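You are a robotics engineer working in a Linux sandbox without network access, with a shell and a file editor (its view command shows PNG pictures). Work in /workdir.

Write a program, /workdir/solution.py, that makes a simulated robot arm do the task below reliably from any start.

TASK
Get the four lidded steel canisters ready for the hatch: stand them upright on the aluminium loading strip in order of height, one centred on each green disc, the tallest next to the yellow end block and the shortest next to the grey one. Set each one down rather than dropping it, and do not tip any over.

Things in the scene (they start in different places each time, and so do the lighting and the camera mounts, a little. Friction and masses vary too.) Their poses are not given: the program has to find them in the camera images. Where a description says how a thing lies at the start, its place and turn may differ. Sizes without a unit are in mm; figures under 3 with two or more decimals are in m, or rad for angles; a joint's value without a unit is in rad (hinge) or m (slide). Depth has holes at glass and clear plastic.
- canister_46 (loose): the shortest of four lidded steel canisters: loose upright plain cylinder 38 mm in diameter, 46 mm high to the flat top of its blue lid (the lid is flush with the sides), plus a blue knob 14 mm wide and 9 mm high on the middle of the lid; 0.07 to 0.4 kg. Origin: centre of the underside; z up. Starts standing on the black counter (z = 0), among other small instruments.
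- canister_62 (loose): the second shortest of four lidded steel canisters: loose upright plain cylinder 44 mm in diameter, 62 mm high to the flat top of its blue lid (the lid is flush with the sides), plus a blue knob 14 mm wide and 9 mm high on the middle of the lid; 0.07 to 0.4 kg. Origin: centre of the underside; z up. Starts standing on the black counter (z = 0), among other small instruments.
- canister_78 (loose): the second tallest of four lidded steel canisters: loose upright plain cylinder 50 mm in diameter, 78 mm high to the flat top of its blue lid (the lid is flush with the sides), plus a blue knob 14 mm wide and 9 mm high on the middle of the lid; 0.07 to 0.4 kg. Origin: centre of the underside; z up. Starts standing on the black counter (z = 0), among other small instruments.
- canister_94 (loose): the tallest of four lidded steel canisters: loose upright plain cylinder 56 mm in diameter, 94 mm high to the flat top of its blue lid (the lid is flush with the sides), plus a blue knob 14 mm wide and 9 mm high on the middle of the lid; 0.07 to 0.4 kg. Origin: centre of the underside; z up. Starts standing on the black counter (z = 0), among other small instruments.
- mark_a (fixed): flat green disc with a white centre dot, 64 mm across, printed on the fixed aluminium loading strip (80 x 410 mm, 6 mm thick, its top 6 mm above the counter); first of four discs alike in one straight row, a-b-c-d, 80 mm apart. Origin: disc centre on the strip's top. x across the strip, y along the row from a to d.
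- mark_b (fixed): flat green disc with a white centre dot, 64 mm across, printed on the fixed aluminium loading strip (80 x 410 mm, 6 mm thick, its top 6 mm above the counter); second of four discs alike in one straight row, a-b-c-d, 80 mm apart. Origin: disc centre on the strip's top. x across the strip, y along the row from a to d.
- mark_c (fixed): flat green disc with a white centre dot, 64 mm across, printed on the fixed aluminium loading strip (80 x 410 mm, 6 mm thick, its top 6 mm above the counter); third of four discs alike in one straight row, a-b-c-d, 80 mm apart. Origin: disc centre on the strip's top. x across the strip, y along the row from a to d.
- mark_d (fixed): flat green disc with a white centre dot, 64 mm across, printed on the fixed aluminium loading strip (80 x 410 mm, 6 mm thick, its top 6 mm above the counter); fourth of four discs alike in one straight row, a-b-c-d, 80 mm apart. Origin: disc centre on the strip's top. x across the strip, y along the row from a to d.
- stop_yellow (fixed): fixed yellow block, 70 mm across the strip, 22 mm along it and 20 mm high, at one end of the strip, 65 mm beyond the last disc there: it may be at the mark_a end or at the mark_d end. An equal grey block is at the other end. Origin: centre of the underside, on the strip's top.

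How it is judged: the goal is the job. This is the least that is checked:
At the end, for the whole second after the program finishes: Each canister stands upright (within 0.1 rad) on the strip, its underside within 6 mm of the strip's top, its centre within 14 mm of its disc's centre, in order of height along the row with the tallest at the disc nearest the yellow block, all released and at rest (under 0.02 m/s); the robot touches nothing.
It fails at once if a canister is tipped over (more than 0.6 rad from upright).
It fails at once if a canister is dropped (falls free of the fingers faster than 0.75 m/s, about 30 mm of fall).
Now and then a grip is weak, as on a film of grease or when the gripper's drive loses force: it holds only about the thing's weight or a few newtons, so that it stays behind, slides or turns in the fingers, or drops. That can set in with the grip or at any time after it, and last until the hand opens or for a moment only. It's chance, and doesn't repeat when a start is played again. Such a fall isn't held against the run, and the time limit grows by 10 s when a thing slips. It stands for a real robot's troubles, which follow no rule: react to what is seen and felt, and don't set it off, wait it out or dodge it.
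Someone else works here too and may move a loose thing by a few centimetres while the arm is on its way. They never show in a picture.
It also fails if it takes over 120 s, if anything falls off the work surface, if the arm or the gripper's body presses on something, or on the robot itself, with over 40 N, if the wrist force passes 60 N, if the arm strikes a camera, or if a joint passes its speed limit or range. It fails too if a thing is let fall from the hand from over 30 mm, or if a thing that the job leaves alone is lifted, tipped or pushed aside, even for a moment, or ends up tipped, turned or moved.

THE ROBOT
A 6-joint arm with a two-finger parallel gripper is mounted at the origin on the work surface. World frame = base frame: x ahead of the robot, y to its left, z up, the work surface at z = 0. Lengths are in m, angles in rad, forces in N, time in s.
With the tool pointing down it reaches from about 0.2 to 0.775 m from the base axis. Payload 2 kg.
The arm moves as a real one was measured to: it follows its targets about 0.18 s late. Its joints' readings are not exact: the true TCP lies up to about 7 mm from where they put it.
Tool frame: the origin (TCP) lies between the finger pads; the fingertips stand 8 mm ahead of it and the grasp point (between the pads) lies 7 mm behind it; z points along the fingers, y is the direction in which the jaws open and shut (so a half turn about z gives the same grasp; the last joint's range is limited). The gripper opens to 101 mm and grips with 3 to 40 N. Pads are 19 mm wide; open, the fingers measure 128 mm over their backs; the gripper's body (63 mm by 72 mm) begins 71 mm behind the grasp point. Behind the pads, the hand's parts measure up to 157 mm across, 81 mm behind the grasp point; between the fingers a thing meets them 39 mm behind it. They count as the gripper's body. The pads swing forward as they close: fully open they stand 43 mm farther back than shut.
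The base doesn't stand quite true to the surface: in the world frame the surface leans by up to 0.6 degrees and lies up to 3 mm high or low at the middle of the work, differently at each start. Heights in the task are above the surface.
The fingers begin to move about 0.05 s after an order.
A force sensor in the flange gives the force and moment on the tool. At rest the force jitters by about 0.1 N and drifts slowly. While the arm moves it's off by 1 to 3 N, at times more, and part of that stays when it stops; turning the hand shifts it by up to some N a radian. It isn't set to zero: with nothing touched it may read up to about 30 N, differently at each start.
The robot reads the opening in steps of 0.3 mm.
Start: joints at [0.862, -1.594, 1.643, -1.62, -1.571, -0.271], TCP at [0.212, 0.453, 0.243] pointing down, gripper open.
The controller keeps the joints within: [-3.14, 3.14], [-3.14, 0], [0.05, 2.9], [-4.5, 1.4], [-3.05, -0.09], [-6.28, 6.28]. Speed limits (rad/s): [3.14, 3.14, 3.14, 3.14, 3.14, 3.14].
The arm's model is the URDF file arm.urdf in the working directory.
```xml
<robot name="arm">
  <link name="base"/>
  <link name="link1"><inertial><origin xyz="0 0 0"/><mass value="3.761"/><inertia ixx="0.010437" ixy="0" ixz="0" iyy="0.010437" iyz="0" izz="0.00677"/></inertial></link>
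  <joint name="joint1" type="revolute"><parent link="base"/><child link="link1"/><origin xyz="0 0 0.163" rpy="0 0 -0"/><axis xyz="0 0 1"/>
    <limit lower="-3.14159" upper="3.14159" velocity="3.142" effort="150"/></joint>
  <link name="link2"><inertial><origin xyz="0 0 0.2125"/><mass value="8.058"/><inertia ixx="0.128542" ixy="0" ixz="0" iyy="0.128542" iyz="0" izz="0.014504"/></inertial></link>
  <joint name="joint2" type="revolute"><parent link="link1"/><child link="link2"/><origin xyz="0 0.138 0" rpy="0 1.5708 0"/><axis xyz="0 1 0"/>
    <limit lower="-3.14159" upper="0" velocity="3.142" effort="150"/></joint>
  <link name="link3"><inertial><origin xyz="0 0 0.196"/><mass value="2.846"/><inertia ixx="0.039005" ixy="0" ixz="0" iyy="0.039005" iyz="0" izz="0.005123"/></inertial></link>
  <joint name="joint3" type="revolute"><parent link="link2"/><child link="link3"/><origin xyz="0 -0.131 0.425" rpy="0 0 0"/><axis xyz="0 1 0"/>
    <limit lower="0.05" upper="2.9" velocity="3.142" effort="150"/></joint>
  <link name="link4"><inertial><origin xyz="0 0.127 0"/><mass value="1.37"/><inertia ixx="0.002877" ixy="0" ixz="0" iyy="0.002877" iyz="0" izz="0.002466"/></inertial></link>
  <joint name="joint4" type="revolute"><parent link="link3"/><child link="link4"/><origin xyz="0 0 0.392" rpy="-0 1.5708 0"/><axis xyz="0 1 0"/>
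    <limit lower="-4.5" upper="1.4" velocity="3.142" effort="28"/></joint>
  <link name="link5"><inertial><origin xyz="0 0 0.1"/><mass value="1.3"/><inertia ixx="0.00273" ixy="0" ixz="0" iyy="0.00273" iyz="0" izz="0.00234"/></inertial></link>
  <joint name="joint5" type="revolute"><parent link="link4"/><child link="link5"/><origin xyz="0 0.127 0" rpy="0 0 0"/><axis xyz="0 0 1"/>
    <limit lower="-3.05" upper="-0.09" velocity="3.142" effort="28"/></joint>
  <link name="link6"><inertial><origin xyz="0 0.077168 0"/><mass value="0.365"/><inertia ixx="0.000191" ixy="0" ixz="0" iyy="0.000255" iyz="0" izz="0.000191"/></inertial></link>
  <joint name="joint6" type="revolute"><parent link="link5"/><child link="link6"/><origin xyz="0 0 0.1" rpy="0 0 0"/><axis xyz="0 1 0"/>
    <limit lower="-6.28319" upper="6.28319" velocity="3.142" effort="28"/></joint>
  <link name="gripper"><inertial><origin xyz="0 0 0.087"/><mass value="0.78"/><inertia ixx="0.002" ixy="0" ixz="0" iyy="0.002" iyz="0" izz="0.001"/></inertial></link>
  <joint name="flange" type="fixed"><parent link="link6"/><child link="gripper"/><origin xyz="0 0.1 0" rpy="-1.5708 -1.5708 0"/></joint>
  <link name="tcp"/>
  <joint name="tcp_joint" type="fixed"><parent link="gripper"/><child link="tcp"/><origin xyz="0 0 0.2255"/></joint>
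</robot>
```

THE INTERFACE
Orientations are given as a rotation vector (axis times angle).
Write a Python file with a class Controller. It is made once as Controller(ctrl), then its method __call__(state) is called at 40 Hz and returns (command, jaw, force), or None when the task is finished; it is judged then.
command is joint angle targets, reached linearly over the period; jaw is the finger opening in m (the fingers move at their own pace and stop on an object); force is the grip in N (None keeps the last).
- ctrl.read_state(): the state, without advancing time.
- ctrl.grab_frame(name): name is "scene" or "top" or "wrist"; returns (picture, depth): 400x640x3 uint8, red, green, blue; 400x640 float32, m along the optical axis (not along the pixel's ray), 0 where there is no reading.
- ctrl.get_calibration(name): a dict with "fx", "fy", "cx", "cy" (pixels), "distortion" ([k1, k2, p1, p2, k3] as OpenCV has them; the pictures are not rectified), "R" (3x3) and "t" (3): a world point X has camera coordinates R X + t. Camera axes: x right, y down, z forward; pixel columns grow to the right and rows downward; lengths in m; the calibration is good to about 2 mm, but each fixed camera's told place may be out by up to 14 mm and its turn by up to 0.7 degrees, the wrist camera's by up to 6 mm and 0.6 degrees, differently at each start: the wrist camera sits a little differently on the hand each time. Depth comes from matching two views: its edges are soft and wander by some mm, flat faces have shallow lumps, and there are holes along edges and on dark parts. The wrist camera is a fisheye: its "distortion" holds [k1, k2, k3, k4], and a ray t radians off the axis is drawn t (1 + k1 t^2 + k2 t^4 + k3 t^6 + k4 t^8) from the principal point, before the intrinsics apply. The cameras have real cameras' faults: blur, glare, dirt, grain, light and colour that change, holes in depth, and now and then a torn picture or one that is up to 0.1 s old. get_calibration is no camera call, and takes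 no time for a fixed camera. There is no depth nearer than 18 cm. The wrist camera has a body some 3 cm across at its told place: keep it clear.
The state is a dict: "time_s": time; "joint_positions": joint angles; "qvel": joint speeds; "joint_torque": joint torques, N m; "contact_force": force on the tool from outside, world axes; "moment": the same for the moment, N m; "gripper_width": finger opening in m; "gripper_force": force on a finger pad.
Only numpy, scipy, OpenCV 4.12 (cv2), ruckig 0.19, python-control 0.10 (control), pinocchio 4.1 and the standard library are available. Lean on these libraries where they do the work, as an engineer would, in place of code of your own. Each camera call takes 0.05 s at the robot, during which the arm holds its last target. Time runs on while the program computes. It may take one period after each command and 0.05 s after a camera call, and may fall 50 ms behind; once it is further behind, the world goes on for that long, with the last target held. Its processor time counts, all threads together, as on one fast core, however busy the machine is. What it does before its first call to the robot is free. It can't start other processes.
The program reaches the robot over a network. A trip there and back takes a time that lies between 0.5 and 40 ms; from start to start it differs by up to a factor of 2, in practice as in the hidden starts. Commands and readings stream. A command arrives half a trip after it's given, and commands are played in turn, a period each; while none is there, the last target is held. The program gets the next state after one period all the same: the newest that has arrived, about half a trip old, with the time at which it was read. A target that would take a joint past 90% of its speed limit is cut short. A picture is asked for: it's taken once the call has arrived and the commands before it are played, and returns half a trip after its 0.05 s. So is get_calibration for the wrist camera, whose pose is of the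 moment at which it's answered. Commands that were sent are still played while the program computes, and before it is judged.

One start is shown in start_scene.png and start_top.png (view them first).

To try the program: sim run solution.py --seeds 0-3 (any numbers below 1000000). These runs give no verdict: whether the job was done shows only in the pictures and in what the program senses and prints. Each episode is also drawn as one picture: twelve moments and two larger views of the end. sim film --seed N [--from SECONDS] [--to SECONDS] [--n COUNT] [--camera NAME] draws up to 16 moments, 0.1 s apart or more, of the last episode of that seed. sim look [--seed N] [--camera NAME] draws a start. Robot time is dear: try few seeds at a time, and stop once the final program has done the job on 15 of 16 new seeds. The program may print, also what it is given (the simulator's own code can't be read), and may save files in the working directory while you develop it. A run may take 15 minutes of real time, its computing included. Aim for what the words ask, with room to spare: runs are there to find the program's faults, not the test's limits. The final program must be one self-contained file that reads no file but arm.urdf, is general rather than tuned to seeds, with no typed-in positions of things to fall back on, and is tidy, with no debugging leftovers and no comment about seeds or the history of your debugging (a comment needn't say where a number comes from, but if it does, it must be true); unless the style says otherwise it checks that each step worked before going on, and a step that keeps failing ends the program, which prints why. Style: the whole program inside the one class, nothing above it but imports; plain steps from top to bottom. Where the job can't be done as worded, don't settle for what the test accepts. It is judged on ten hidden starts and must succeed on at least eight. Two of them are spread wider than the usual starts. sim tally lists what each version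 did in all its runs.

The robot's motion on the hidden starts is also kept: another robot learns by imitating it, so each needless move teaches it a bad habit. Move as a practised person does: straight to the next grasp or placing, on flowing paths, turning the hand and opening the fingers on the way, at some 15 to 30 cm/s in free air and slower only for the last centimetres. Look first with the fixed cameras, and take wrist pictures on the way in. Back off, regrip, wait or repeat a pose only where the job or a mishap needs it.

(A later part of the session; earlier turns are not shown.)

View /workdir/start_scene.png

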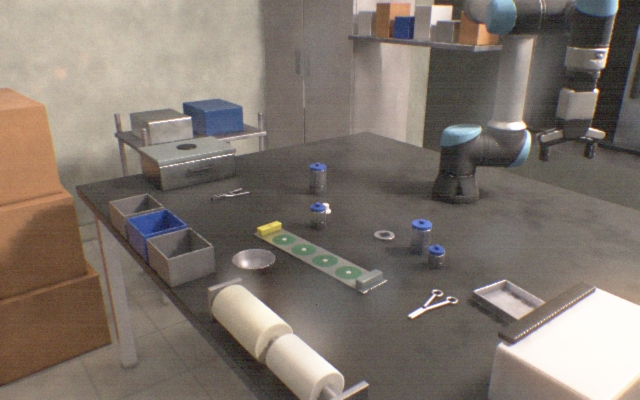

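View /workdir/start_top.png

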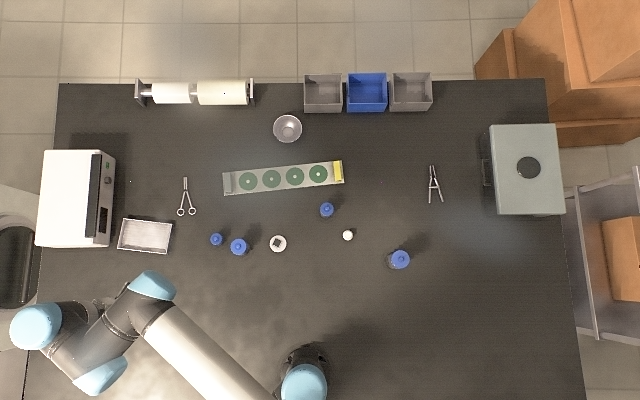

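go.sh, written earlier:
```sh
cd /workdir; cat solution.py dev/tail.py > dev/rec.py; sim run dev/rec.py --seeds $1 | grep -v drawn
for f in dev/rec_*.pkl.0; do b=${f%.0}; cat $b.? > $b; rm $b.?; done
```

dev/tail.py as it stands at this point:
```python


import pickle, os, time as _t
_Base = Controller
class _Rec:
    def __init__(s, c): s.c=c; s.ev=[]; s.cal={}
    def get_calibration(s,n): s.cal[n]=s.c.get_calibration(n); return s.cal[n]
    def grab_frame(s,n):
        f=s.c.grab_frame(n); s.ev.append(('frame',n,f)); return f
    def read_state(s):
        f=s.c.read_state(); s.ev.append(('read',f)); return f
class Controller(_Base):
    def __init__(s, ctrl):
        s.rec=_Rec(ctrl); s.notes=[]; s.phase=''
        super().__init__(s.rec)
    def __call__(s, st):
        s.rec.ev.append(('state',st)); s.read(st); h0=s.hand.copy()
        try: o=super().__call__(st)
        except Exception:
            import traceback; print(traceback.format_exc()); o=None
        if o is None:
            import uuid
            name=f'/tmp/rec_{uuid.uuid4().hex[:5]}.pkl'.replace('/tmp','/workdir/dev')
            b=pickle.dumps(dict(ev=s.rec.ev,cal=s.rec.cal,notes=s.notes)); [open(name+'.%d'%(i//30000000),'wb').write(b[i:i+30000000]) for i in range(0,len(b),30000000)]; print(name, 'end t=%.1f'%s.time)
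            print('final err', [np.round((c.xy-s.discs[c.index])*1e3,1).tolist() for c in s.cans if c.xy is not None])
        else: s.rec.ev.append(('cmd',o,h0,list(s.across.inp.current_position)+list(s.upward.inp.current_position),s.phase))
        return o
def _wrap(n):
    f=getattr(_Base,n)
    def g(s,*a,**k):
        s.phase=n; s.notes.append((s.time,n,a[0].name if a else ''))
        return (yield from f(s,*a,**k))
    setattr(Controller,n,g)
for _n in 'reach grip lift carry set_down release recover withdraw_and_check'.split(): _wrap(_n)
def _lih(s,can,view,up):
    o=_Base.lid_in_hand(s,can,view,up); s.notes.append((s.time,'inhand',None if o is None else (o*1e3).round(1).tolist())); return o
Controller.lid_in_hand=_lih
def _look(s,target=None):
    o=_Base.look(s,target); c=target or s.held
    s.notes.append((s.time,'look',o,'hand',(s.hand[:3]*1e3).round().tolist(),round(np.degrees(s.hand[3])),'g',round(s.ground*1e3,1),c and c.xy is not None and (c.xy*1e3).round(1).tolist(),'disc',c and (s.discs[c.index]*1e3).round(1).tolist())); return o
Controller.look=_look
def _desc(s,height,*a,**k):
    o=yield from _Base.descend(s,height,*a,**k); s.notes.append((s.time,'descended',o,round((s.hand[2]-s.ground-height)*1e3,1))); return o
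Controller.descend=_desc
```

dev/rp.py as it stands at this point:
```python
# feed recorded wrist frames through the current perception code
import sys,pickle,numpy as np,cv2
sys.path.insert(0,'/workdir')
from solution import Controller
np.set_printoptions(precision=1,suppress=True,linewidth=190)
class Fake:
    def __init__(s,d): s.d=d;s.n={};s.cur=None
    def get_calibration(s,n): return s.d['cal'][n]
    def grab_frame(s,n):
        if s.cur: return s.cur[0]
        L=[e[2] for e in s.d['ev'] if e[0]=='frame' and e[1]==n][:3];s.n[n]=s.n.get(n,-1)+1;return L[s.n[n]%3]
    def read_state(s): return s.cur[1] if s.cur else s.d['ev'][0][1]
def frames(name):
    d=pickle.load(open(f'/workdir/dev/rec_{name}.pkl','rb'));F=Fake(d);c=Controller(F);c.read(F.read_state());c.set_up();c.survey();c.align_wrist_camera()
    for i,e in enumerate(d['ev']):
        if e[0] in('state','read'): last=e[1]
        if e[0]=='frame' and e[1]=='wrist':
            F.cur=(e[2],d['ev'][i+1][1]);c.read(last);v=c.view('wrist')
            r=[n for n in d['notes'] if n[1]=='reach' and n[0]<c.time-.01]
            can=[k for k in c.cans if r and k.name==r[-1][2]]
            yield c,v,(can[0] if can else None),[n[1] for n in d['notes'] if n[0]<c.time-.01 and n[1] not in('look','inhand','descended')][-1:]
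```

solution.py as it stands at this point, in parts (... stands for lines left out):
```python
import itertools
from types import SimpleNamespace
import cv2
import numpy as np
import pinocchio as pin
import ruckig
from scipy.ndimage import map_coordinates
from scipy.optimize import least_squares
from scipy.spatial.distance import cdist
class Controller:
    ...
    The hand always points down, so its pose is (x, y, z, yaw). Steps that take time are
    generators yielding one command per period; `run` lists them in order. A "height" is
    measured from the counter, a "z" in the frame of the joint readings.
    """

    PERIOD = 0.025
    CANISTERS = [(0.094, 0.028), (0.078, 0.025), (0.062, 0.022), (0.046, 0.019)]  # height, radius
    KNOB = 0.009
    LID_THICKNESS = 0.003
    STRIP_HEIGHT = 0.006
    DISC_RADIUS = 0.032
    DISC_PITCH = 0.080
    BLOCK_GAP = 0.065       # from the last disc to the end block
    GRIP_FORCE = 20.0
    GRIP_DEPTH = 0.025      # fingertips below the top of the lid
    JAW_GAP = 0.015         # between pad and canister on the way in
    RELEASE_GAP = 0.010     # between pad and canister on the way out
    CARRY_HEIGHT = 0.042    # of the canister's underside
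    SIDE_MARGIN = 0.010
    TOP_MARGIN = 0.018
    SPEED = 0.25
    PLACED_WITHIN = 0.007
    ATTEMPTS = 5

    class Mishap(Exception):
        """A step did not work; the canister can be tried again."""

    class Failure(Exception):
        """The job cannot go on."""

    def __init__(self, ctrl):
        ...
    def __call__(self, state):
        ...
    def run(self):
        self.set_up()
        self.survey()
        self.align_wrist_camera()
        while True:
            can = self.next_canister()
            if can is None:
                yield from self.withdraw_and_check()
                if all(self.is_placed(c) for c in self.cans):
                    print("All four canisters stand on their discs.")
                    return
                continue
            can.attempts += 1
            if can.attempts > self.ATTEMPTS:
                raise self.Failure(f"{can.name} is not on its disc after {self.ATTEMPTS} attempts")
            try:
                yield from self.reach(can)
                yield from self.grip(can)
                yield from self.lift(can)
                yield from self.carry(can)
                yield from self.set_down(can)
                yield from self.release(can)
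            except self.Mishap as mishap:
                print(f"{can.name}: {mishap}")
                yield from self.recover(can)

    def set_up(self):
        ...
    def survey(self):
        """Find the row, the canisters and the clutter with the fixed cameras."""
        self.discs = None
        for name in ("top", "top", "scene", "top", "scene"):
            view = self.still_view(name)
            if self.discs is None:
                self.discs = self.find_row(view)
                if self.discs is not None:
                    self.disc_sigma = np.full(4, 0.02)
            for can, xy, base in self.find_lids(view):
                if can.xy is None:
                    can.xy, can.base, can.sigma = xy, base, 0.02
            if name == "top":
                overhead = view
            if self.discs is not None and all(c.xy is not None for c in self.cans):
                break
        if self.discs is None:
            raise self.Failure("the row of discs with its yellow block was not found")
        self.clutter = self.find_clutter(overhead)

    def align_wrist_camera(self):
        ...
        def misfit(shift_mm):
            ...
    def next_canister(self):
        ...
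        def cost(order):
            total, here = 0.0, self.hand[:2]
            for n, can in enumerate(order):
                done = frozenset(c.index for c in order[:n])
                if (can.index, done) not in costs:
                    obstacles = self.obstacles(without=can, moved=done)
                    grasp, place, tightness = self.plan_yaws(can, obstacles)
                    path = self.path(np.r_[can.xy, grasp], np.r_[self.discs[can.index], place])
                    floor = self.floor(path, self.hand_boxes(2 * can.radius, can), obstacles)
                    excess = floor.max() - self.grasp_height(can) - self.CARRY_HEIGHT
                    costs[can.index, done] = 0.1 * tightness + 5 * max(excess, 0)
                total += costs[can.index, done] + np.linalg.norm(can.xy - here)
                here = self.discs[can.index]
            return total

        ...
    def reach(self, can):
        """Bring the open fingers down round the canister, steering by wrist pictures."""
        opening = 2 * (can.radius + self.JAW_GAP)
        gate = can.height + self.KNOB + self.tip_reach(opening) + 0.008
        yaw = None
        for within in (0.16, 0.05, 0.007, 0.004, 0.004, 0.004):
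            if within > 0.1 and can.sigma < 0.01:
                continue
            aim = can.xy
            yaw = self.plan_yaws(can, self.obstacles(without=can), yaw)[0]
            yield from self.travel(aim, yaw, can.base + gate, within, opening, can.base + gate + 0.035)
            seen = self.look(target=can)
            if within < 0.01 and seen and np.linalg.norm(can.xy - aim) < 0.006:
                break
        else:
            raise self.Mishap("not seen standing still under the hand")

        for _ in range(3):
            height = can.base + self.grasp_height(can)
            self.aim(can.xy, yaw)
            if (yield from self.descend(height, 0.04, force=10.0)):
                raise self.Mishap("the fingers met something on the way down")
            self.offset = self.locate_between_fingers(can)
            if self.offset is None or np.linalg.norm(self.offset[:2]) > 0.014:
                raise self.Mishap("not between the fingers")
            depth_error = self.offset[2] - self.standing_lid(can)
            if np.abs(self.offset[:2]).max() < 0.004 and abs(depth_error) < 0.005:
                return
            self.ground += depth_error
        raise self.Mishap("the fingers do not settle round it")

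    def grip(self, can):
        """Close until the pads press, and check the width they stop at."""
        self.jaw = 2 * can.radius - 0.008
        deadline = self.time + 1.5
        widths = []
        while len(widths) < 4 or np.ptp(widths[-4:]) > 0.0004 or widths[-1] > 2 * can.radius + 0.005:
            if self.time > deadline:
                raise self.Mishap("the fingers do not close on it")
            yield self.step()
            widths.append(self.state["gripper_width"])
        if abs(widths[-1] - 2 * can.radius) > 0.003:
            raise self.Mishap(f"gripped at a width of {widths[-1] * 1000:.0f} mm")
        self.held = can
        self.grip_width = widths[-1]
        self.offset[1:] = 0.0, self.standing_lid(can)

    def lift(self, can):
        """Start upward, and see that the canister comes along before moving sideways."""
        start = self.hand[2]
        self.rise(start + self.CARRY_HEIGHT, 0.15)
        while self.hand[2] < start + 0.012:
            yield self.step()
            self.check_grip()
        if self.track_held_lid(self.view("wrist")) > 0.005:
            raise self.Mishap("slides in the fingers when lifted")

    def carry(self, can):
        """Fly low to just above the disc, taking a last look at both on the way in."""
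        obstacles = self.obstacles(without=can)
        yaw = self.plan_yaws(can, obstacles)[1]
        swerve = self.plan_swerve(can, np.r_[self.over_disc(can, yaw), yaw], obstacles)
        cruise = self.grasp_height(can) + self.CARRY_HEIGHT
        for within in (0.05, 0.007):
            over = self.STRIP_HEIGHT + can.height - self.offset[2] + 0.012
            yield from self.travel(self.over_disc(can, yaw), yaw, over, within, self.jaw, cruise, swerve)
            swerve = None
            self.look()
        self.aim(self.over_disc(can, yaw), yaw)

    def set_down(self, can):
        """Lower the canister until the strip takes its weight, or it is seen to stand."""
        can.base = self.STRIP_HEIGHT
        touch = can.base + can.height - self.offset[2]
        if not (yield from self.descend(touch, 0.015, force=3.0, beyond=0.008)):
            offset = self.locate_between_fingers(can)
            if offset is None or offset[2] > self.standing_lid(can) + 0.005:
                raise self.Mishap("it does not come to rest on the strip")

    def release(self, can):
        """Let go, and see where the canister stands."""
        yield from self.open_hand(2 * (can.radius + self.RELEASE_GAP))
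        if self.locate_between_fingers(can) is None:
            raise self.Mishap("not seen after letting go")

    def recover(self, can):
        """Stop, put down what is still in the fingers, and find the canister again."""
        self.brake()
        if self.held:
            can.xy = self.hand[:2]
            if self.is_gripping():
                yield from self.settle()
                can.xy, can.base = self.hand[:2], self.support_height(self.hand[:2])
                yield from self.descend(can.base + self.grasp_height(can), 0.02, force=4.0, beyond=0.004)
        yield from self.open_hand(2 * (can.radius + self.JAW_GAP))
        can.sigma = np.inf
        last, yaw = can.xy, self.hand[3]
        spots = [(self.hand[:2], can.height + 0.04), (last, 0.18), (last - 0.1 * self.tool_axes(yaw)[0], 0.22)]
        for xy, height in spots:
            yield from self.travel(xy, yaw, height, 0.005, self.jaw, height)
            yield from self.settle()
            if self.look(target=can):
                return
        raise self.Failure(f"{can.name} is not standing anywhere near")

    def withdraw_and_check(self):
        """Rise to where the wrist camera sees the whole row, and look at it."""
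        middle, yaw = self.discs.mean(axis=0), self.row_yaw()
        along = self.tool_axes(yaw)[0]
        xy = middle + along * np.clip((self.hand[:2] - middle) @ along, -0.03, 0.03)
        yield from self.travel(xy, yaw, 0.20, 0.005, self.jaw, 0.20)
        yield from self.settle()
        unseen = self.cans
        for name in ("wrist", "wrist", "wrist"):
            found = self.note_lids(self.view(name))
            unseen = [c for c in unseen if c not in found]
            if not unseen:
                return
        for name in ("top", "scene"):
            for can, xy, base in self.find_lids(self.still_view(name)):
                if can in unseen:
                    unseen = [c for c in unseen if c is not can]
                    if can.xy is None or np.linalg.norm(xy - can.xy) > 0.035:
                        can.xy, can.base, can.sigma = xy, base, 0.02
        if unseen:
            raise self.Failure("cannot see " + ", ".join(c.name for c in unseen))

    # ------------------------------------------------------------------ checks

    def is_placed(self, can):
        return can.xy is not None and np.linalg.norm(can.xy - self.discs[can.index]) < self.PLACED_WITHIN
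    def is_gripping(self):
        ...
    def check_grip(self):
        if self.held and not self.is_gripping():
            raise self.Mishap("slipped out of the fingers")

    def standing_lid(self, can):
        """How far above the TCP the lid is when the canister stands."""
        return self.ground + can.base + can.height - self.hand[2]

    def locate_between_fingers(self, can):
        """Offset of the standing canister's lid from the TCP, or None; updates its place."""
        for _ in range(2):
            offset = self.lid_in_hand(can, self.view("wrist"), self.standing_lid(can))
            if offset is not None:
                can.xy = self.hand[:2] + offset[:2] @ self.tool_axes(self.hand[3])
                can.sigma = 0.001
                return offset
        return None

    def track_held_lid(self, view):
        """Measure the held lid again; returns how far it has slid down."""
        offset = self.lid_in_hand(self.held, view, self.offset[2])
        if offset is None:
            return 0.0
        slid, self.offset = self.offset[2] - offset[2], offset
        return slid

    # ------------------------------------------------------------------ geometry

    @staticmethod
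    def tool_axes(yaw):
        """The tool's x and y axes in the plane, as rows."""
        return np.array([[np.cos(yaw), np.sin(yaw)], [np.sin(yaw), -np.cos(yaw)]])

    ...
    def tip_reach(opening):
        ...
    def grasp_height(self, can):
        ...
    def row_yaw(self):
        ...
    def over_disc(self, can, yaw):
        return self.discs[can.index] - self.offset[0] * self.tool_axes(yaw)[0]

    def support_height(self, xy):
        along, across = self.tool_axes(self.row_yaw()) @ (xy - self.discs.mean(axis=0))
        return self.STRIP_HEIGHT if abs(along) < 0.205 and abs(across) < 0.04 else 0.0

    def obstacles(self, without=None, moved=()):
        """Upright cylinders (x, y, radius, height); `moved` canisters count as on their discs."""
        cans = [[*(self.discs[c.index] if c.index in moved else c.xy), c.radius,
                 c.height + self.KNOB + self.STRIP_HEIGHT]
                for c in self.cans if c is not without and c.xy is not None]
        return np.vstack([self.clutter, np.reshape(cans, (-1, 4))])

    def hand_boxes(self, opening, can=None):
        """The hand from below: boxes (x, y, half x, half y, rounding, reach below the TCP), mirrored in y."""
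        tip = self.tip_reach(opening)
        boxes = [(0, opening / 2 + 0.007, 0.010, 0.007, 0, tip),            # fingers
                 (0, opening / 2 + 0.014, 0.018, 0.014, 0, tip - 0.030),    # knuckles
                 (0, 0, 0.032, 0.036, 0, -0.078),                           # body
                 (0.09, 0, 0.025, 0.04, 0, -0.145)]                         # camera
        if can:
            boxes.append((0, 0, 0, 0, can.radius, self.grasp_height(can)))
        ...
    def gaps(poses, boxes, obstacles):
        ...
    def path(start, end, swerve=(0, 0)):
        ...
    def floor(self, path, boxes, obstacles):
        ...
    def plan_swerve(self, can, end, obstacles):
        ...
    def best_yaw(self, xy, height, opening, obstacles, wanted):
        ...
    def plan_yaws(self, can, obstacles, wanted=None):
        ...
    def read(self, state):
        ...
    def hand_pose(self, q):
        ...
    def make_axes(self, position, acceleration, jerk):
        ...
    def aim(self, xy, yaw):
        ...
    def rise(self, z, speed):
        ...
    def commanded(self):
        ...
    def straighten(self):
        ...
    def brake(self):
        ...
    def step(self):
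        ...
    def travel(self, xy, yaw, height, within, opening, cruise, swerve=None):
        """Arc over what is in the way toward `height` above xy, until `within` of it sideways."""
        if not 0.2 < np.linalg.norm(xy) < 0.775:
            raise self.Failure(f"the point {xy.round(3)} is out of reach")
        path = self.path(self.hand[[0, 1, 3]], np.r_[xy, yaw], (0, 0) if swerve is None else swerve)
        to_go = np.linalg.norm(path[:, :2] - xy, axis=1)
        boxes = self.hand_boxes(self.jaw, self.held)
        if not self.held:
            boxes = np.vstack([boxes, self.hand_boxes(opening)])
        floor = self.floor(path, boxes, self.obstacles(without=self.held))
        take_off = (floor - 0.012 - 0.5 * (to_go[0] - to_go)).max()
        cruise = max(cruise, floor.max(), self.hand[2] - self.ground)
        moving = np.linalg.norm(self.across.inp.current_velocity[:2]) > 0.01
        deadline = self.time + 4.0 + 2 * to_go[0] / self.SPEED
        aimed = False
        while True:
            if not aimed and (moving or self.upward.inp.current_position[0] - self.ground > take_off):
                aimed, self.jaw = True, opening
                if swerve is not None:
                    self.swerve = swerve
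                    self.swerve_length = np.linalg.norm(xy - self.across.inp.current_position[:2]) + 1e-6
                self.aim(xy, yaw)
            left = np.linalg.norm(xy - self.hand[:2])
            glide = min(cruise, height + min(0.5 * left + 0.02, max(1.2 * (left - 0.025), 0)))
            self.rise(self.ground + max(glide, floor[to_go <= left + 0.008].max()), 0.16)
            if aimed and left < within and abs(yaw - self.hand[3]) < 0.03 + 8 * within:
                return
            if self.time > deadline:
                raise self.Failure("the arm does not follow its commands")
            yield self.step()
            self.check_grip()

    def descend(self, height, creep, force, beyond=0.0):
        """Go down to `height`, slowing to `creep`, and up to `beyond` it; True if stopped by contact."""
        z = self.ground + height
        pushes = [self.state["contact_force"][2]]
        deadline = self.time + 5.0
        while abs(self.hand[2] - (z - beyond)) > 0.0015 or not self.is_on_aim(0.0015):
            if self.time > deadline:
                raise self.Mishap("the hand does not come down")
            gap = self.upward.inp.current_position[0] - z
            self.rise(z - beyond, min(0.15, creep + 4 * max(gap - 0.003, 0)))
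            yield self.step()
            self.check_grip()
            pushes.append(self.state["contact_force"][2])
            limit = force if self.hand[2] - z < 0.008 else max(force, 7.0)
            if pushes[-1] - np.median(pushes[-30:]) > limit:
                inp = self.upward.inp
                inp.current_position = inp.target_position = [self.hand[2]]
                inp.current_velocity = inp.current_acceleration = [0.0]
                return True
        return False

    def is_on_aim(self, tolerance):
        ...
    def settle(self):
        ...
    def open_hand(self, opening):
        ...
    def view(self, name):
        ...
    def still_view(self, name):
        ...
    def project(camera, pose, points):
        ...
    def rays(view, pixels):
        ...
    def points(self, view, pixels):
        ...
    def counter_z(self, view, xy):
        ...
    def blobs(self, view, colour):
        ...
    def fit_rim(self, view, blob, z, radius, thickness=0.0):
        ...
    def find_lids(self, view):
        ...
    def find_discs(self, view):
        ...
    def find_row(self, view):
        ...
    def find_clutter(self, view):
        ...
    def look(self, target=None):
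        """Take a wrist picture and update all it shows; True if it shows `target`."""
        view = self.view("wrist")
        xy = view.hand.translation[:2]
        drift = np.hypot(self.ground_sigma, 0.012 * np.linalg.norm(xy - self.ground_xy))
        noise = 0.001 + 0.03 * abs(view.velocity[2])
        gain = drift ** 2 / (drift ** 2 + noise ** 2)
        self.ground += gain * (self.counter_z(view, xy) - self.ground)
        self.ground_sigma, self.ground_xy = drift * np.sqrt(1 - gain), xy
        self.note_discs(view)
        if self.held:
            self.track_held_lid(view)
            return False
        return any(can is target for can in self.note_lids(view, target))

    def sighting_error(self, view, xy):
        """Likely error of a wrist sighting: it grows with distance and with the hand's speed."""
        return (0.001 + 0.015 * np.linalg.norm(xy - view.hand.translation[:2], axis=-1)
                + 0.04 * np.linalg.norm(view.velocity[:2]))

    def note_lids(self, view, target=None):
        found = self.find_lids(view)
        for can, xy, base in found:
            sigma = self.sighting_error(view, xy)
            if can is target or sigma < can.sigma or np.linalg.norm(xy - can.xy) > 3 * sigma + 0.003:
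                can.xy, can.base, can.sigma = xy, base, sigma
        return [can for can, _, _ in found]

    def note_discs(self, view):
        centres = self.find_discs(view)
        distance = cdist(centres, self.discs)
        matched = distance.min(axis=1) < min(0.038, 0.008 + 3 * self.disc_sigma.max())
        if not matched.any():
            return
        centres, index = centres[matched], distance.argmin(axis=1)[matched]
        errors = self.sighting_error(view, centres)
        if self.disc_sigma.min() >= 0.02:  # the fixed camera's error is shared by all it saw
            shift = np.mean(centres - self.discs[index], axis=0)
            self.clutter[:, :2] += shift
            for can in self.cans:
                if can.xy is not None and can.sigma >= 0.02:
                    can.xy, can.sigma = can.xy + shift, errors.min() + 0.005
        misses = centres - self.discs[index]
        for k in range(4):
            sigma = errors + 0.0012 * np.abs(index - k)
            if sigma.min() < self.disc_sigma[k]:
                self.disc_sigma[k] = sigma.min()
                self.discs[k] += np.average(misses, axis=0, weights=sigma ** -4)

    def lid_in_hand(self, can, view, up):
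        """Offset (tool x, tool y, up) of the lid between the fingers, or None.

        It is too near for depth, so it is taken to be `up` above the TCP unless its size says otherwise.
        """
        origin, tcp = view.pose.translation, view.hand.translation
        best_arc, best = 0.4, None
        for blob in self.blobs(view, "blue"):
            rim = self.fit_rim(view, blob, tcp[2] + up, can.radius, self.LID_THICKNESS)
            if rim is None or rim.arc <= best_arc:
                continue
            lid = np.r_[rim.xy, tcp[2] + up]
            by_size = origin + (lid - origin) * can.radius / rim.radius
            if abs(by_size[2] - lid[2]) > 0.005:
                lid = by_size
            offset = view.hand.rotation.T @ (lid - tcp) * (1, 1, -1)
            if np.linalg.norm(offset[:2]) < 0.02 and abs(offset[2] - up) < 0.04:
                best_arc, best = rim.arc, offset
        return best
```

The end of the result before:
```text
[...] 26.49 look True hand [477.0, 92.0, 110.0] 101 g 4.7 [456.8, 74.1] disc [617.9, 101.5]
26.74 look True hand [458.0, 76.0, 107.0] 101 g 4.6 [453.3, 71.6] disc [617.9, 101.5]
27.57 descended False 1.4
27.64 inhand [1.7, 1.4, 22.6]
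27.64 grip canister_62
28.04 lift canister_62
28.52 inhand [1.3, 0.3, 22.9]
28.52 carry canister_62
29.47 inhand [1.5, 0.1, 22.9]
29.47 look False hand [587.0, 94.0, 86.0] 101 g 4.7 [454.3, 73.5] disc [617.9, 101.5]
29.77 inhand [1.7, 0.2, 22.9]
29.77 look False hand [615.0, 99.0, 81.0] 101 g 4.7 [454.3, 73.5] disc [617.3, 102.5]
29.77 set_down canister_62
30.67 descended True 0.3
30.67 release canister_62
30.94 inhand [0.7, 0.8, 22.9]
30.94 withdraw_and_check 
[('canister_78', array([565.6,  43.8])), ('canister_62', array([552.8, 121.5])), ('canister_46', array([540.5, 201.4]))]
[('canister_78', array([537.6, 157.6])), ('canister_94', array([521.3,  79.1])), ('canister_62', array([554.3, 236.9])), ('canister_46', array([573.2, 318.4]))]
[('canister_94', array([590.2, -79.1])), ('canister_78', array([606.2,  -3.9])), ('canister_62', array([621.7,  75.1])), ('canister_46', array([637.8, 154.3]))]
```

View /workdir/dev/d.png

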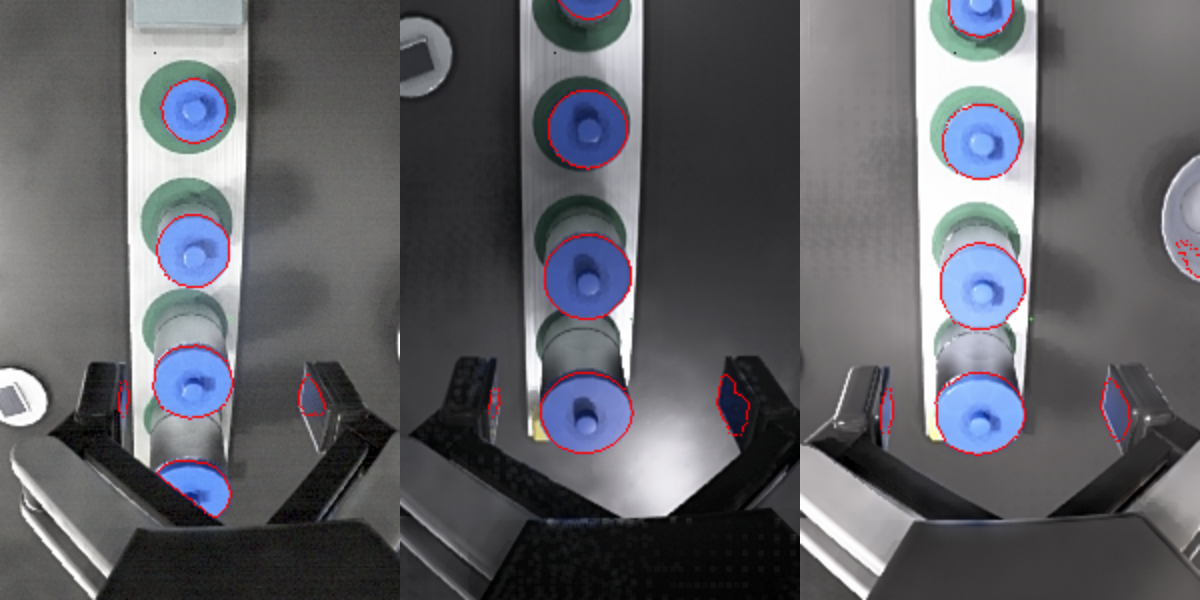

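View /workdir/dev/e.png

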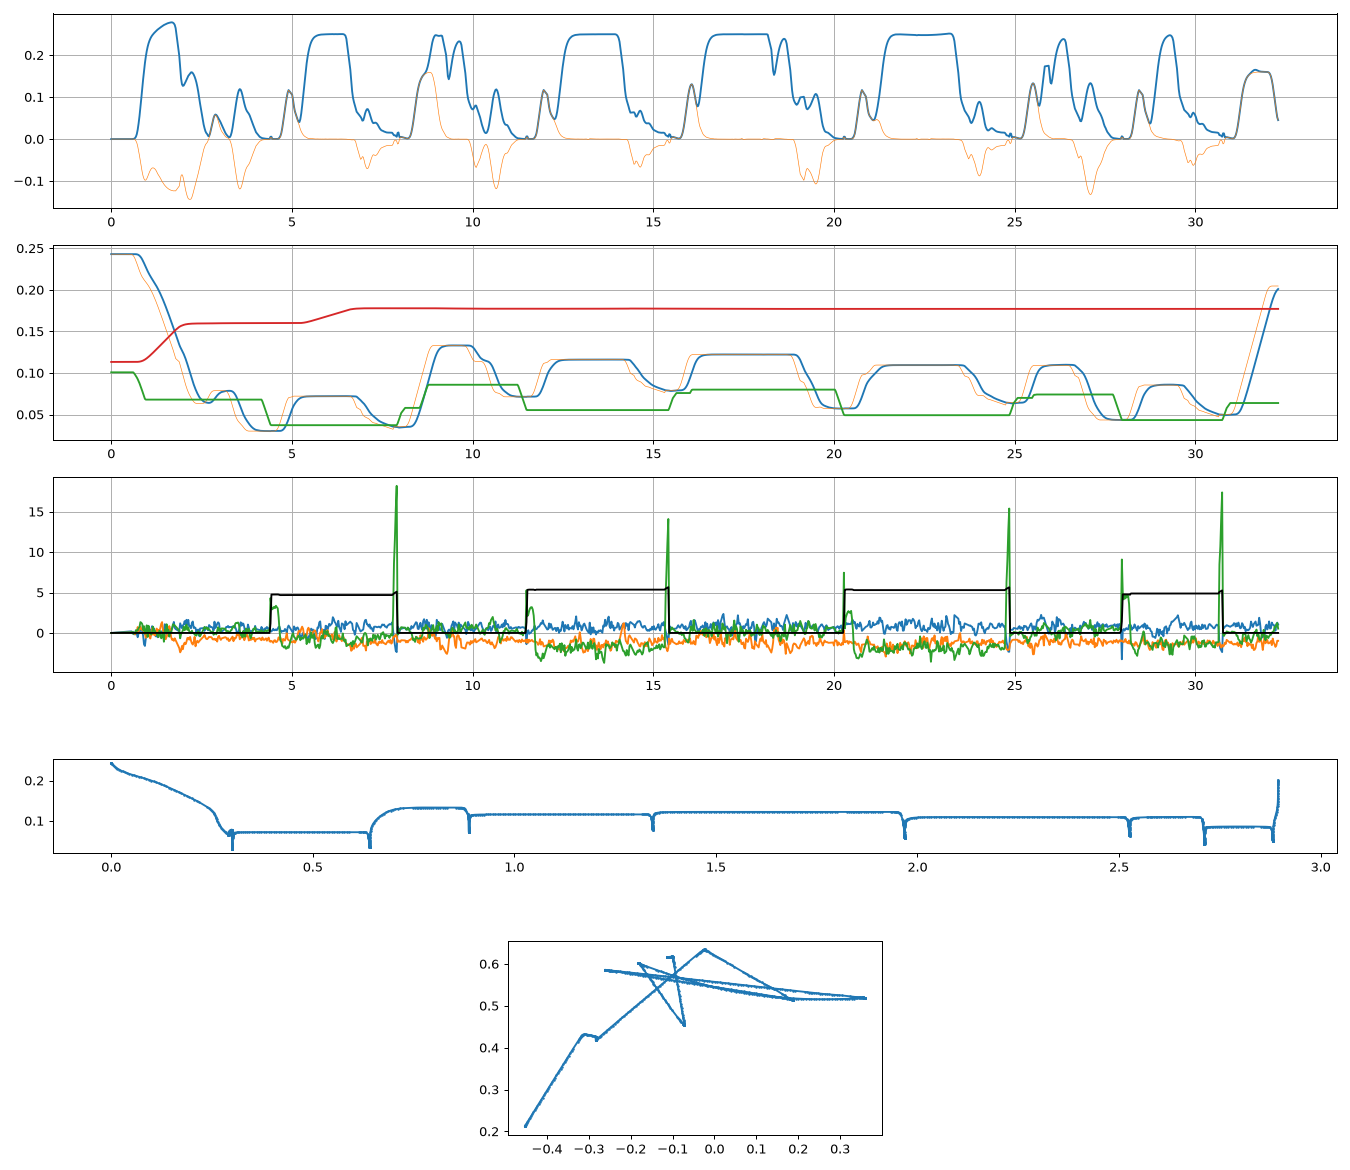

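```bash
cd /workdir; cat > dev/ed.py <<'E'
import re
s=open('/workdir/solution.py').read()
def rep(a,b,n=1):
    global s
    assert s.count(a)==n,(a,s.count(a))
    s=s.replace(a,b)
def method(name,new):
    global s
    m=re.search(r'    def %s\(.*?(?=\n    (def |@|# ---)|\Z)'%name,s,re.S)
    s=s[:m.start()]+new.lstrip('\n')+s[m.end():]
def save(): open('/workdir/solution.py','w').write(s)
E
cd dev; python3 - <<'E'
from ed import *
rep('''    KNOB = 0.009
''','''    KNOB_HEIGHT = 0.009
    KNOB_RADIUS = 0.007
''')
rep('''                yield from self.reach(can)
                yield from self.grip(can)
''','''                yield from self.approach(can)
                yield from self.straddle(can)
                yield from self.grip(can)
''')
rep('''                    costs[can.index, done] = 0.1 * tightness + 5 * max(excess, 0)
''','''                    blocked = floor[-1] > self.grasp_height(can) + self.CARRY_HEIGHT
                    costs[can.index, done] = 0.1 * tightness + 3 * max(excess, 0) + blocked
''')
method('reach','''
    def approach(self, can):
        """Fly to just above the canister, steering by wrist pictures on the way in."""
        opening = 2 * (can.radius + self.JAW_GAP)
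        above = can.height + self.TOP_MARGIN + self.tip_reach(opening)
        if np.linalg.norm(can.xy - self.hand[:2]) < 0.01 and self.standing_lid(can) > 0:
            self.jaw = opening
            return  # already between the fingers
        yaw, misses = None, 0
        for within in (0.16, 0.05, 0.007, 0.005, 0.005, 0.005):
            if within > 0.1 and can.sigma < self.FIXED_CAMERA_ERROR:
                continue
            aim, height = can.xy, can.base + above
            yaw = self.plan_yaws(can, self.obstacles(without=can), yaw)[0]
            yield from self.travel(aim, yaw, height, within, opening, height + 0.035)
            seen = self.look(target=can)
            if within < 0.01:
                if seen and np.linalg.norm(can.xy - aim) < 0.009:
                    return
                misses += not seen
                if misses == 2:
                    break
        raise self.Mishap("not seen standing under the hand")

    def straddle(self, can):
        """Bring the open fingers down round the canister, and see that it is between them."""
        for _ in range(3):
            self.aim(can.xy, self.across.inp.target_position[2])
            if (yield from self.descend(can.base + self.grasp_height(can), 0.04, force=10.0)):
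                raise self.Mishap("the fingers met something on the way down")
            self.offset = self.locate_between_fingers(can)
            if self.offset is None or np.linalg.norm(self.offset[:2]) > 0.014:
                raise self.Mishap("not between the fingers")
            depth_error = self.offset[2] - self.standing_lid(can)
            if np.abs(self.offset[:2]).max() < 0.004 and abs(depth_error) < 0.005:
                return
            self.ground += depth_error
        raise self.Mishap("the fingers do not settle round it")
''')
method('grip','''
    def grip(self, can):
        """Close until the pads press, and check the width they stop at."""
        self.jaw = 2 * can.radius - 0.008
        deadline = self.time + 1.0
        pressed = 0
        while pressed < 2:
            if self.time > deadline:
                raise self.Mishap("the pads do not press on it")
            yield self.step()
            pressed = pressed + 1 if self.state["gripper_force"] > 0.6 * self.GRIP_FORCE else 0
        self.grip_width = self.state["gripper_width"]
        if abs(self.grip_width - 2 * can.radius) > 0.003:
            raise self.Mishap(f"gripped at a width of {self.grip_width * 1000:.0f} mm")
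        self.held = can
        self.offset[1:] = 0.0, self.standing_lid(can)
''')
rep('''        self.rise(start + self.CARRY_HEIGHT, 0.15)
        while self.hand[2] < start + 0.012:''','''        self.rise(start + self.CARRY_HEIGHT, 0.08)
        while self.hand[2] < start + 0.009:''')
rep('''self.track_held_lid(self.view("wrist")) > 0.005''','''self.track_held_lid(self.view("wrist")) > 0.004''')
method('carry','''
    def carry(self, can):
        """Fly low to just above the disc, taking a last look at both on the way in."""
        obstacles = self.obstacles(without=can)
        yaw = self.plan_yaws(can, obstacles)[1]
        swerve = self.plan_swerve(can, np.r_[self.over_disc(can, yaw), yaw], obstacles)
        for within in (0.05, 0.007):
            hang = can.height - self.offset[2]
            yield from self.travel(self.over_disc(can, yaw), yaw, self.STRIP_HEIGHT + hang + 0.010,
                                   within, self.jaw, hang + self.CARRY_HEIGHT, swerve)
            swerve = None
            self.look()
        self.aim(self.over_disc(can, yaw), yaw)
''')
method('set_down','''
    def set_down(self, can):
        """Lower the canister until the strip takes its weight, or it is seen to stand."""
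        touch = self.STRIP_HEIGHT + can.height - self.offset[2]
        felt = yield from self.descend(touch, 0.012, force=3.0, beyond=0.008)
        if not felt or self.hand[2] - self.ground > touch + 0.005:
            self.track_held_lid(self.view("wrist"))
            underside = self.hand[2] + self.offset[2] - can.height - self.ground
            if underside > self.STRIP_HEIGHT + 0.008:
                raise self.Mishap("it does not come to rest on the strip")
        can.base = self.STRIP_HEIGHT
''')
method('recover','''
    def recover(self, can):
        """Stop, put back what is still in the fingers, and find the canister again."""
        self.brake()
        yaw = self.across.inp.target_position[2]
        if self.held and self.is_gripping():
            try:
                hang = can.height - self.offset[2]
                if np.linalg.norm(can.xy - self.hand[:2]) > 0.01:
                    cruise = hang + self.CARRY_HEIGHT
                    yield from self.travel(can.xy, yaw, cruise, 0.005, self.jaw, cruise)
                yield from self.descend(can.base + hang, 0.015, force=3.0, beyond=0.008)
            except self.Mishap as mishap:
                print(f"{can.name}: {mishap}")
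                self.brake()
        if self.held:
            can.xy = self.hand[:2]
        yield from self.open_hand(2 * (can.radius + self.JAW_GAP))
        yield from self.settle()
        if self.standing_lid(can) > 0 and self.locate_between_fingers(can) is not None:
            return
        last = can.xy
        behind = last - 0.1 * self.tool_axes(yaw)[0]
        for xy, height in ((None, can.height + 0.04), (last, 0.18), (behind, 0.22)):
            if xy is None:
                self.rise(max(self.hand[2], self.ground + height), 0.16)
            else:
                yield from self.travel(xy, yaw, height, 0.005, self.jaw, height)
            yield from self.settle()
            if self.look(target=can):
                return
        raise self.Failure(f"{can.name} is not standing anywhere near")
''')
method('withdraw_and_check','''
    def withdraw_and_check(self):
        """Rise to where the wrist camera sees the whole row, and look for all four canisters."""
        middle, yaw = self.discs.mean(axis=0), self.row_yaw()
        along = self.tool_axes(yaw)[0]
        xy = middle + along * np.clip((self.hand[:2] - middle) @ along, -0.07, -0.02)
        yield from self.travel(xy, yaw, 0.20, 0.005, self.jaw, 0.20)
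        yield from self.settle()
        seen = set()
        for name in ("wrist", "wrist", "top", "scene"):
            if name == "wrist":
                seen |= self.note_lids(self.view(name))
            else:
                for can, xy, base in self.find_lids(self.still_view(name)):
                    if can.index not in seen and (can.xy is None or np.linalg.norm(xy - can.xy) > 0.035):
                        can.xy, can.base, can.sigma = xy, base, self.FIXED_CAMERA_ERROR
                    seen.add(can.index)
            if len(seen) == len(self.cans):
                return
        raise self.Failure("cannot see " + ", ".join(c.name for c in self.cans if c.index not in seen))
''')
method('locate_between_fingers','''
    def locate_between_fingers(self, can):
        """Offset of the standing canister's lid from the TCP, or None; updates its place."""
        for _ in range(2):
            lid = self.lid_in_hand(can, self.view("wrist"), self.standing_lid(can))
            if lid:
                offset = lid.by_size if abs(lid.by_size[2] - lid.by_level[2]) > 0.009 else lid.by_level
                can.xy = self.hand[:2] + offset[:2] @ self.tool_axes(self.hand[3])
                can.sigma = 0.001
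                return offset
        return None
''')
method('track_held_lid','''
    def track_held_lid(self, view):
        """Measure the held lid again; returns how far it has slid down."""
        before = self.offset
        lid = self.lid_in_hand(self.held, view, before[2])
        if lid:  # a slide shows both as a shift in the picture and as a change of size
            slid = abs(lid.by_level[0] - before[0]) > 0.002 and abs(lid.by_size[2] - before[2]) > 0.003
            self.offset = lid.by_size if slid else lid.by_level
        return before[2] - self.offset[2]
''')
method('lid_in_hand','''
    def lid_in_hand(self, can, view, up):
        """The lid between the fingers, which is too near for depth, or None.

        Its offset (tool x, tool y, up) is given twice: if it is `up` above the TCP, and by its size.
        """
        origin, tcp = view.pose.translation, view.hand.translation
        best_arc, best = 0.4, None
        for blob in self.blobs(view, "blue"):
            rim = self.fit_rim(view, blob, tcp[2] + up, can.radius, self.LID_THICKNESS)
            if rim is None or rim.arc <= best_arc:
                continue
            sight = np.r_[rim.xy, tcp[2] + up] - origin
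            by_level, by_size = (view.hand.rotation.T @ (origin + scale * sight - tcp) * (1, 1, -1)
                                 for scale in (1, can.radius / rim.radius))
            if np.linalg.norm(by_size[:2]) < 0.02 and abs(by_size[2] - up) < 0.04:
                best_arc, best = rim.arc, SimpleNamespace(by_level=by_level, by_size=by_size)
        return best
''')
method('obstacles','''
    def obstacles(self, without=None, moved=()):
        """Upright cylinders (x, y, radius, height); `moved` canisters count as on their discs."""
        rows = [self.clutter]
        for can in self.cans:
            if can is not without and can.xy is not None:
                xy, base = (self.discs[can.index], self.STRIP_HEIGHT) if can.index in moved else (can.xy, can.base)
                rows += [[*xy, can.radius, base + can.height],
                         [*xy, self.KNOB_RADIUS, base + can.height + self.KNOB_HEIGHT]]
        return np.vstack(rows)
''')
rep('''            self.rise(self.ground + max(glide, floor[to_go <= left + 0.008].max()), 0.16)
''','''            z, now = self.ground + max(glide, floor[to_go <= left + 0.008].max()), self.upward.inp.current_position[0]
            self.rise(z, self.CLIMB_SPEED if z > now else self.landing_speed(now - self.ground - height, 0.03))
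''')
rep('''            gap = self.upward.inp.current_position[0] - z
            self.rise(z - beyond, min(0.15, creep + 4 * max(gap - 0.003, 0)))
''','''            self.rise(z - beyond, self.landing_speed(self.upward.inp.current_position[0] - z, creep))
''')
rep('''    def descend(self''','''    def landing_speed(self, gap, creep):
        """Downward speed that eases off to `creep` just before `gap` is used up."""
        return min(self.CLIMB_SPEED, np.sqrt(creep ** 2 + 0.25 * max(gap - 0.003, 0)))

    def descend(self''')
rep('self.ground + height), 0.16)','self.ground + height), self.CLIMB_SPEED)')
rep('''    SPEED = 0.25
''','''    SPEED = 0.25
    CLIMB_SPEED = 0.17
    FIXED_CAMERA_ERROR = 0.02
''')
rep('np.full(4, 0.02)','np.full(4, self.FIXED_CAMERA_ERROR)')
rep('= xy, base, 0.02','= xy, base, self.FIXED_CAMERA_ERROR')
rep('''        if self.disc_sigma.min() >= 0.02:  # the fixed camera's error is shared by all it saw''','''        if self.disc_sigma.min() >= self.FIXED_CAMERA_ERROR:  # that error is shared by all it saw''')
rep('can.sigma >= 0.02:','can.sigma >= self.FIXED_CAMERA_ERROR:')
rep('errors.min() + 0.005','errors.min()')
rep('''        if self.held:
            self.track_held_lid(view)
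            return False
        return any(can is target for can in self.note_lids(view, target))
''','''        if self.held:
            self.track_held_lid(view)
        seen = self.note_lids(view, target)
        return target is not None and target.index in seen
''')
method('note_lids','''
    def note_lids(self, view, target=None):
        """Keep each sighting that is better than the last or shows a move; returns who was seen."""
        found = [lid for lid in self.find_lids(view) if lid[0] is not self.held]
        for can, xy, base in found:
            sigma = self.sighting_error(view, xy)
            if can is target or sigma < can.sigma or np.linalg.norm(xy - can.xy) > 3 * sigma + 0.003:
                can.xy, can.base, can.sigma = xy, base, sigma
        return {can.index for can, _, _ in found}
''')
save()
t=open('tail.py').read()
t=t.replace("'reach grip","'approach straddle grip").replace("None if o is None else (o*1e3).round(1).tolist()","None if o is None else ((o.by_level*1e3).round(1).tolist(),(o.by_size*1e3).round(1).tolist())")
open('tail.py','w').write(t)
t=open('rp.py').read()
t=t.replace("n[1]=='reach'","n[1] in('reach','approach')")
open('rp.py','w').write(t)
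E
cat > r3.py <<'E'
from rp import *
import matplotlib; matplotlib.use('Agg'); import matplotlib.pyplot as plt
fig,ax=plt.subplots(len(sys.argv)-1,2,figsize=(16,13))
for a,name in zip(ax,sys.argv[1:]):
  W=[]
  for c,v,can,ph in frames(name):
    if np.linalg.norm(v.velocity)<.02:
      P=c.points(v,np.mgrid[100:540:2,0:400:2].reshape(2,-1).T);P[:,2]-=c.counter_z(v,P[:,:2]);W.append(P[(P[:,2]>.008)&(P[:,2]<.05)&(np.linalg.norm(P[:,:2]-c.hand[:2],axis=1)<.3)])
  W=np.vstack(W);W=W[np.argsort(W[:,2])]
  for x,P in zip(a,(c.clutter[:,[0,1,3]],W)):
    m=x.scatter(-P[:,1],P[:,0],c=P[:,2],s=4,vmin=0,vmax=.05,cmap='turbo');x.set_xlim(-.55,.55);x.set_ylim(.25,.75);x.set_aspect('equal')
plt.tight_layout();plt.colorbar(m);plt.savefig('d.png',dpi=85)
E
python3 r3.py 4e793 a1a44 70679 9eb71; bash go.sh 14-19
```

View /workdir/dev/d.png

```text
seed 14: ran (30.37 s, 0.15 s of it while the program computed)
  peaks (forces smoothed over 0.04 s; joint_speed as a share of its limit): {'wrist_N': 11.58, 'joint_speed': 0.25}
  printed:
    All four canisters stand on their discs.
    /workdir/dev/rec_c0a0a.pkl end t=28.9
    final err [[-0.2, -1.7], [0.2, 0.5], [-0.2, -2.0], [0.0, -1.6]]
seed 15: ran (28.8 s, 0.17 s of it while the program computed)
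  peaks (forces smoothed over 0.04 s; joint_speed as a share of its limit): {'wrist_N': 4.19, 'joint_speed': 0.22}
  printed:
    canister_94: not seen standing under the hand
    canister_94: not seen standing under the hand
    canister_94: not seen standing under the hand
    canister_94: not seen standing under the hand
    canister_94: not seen standing under the hand
    Stopped: canister_94 is not on its disc after 5 attempts
    /workdir/dev/rec_518b0.pkl end t=27.3
    final err [[-163.2, -256.9], [-163.4, 402.2], [-82.7, 282.6], [-3.2, -4.8]]
seed 16: ran (28.85 s, 0.1 s of it while the program computed)
  peaks (forces smoothed over 0.04 s; joint_speed as a share of its limit): {'wrist_N': 15.14, 'joint_speed': 0.35}; upsets: ['canister_46 was moved 20 mm at 1.1 s']
  printed:
    All four canisters stand on their discs.
    /workdir/dev/rec_b0b28.pkl end t=27.4
    final err [[0.8, -1.4], [0.7, -1.9], [0.8, 2.1], [1.6, 1.7]]
seed 17: ran (33.41 s, 0.16 s of it while the program computed)
  peaks (forces smoothed over 0.04 s; joint_speed as a share of its limit): {'wrist_N': 8.2, 'joint_speed': 0.29}
  printed:
    canister_62: slides in the fingers when lifted
    canister_62: slipped out of the fingers
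    All four canisters stand on their discs.
    /workdir/dev/rec_65f22.pkl end t=31.9
    final err [[0.2, -1.1], [0.2, -1.4], [0.1, -1.3], [0.4, -1.6]]
seed 18: ran (63.09 s, 0.23 s of it while the program computed)
  peaks (forces smoothed over 0.04 s; joint_speed as a share of its limit): {'wrist_N': 45.76, 'joint_speed': 0.46}; upsets: ['canister_46 was moved 35 mm at 1.1 s']
  printed:
    canister_94: it does not come to rest on the strip
    canister_94: it does not come to rest on the strip
    canister_94: it does not come to rest on the strip
    canister_94: it does not come to rest on the strip
    canister_94: it does not come to rest on the strip
    Stopped: canister_94 is not on its disc after 5 attempts
    /workdir/dev/rec_f39f4.pkl end t=61.5
    final err [[-170.0, -268.7], [0.1, -1.3], [0.2, -2.0], [-0.1, -1.4]]
seed 19: ran (29.21 s, 0.15 s of it while the program computed)
  peaks (forces smoothed over 0.04 s; joint_speed as a share of its limit): {'wrist_N': 12.84, 'joint_speed': 0.23}
  printed:
    All four canisters stand on their discs.
    /workdir/dev/rec_f3f47.pkl end t=27.8
    final err [[0.1, 0.5], [0.5, -1.3], [0.1, -2.9], [0.7, 0.9]]
6 run
```

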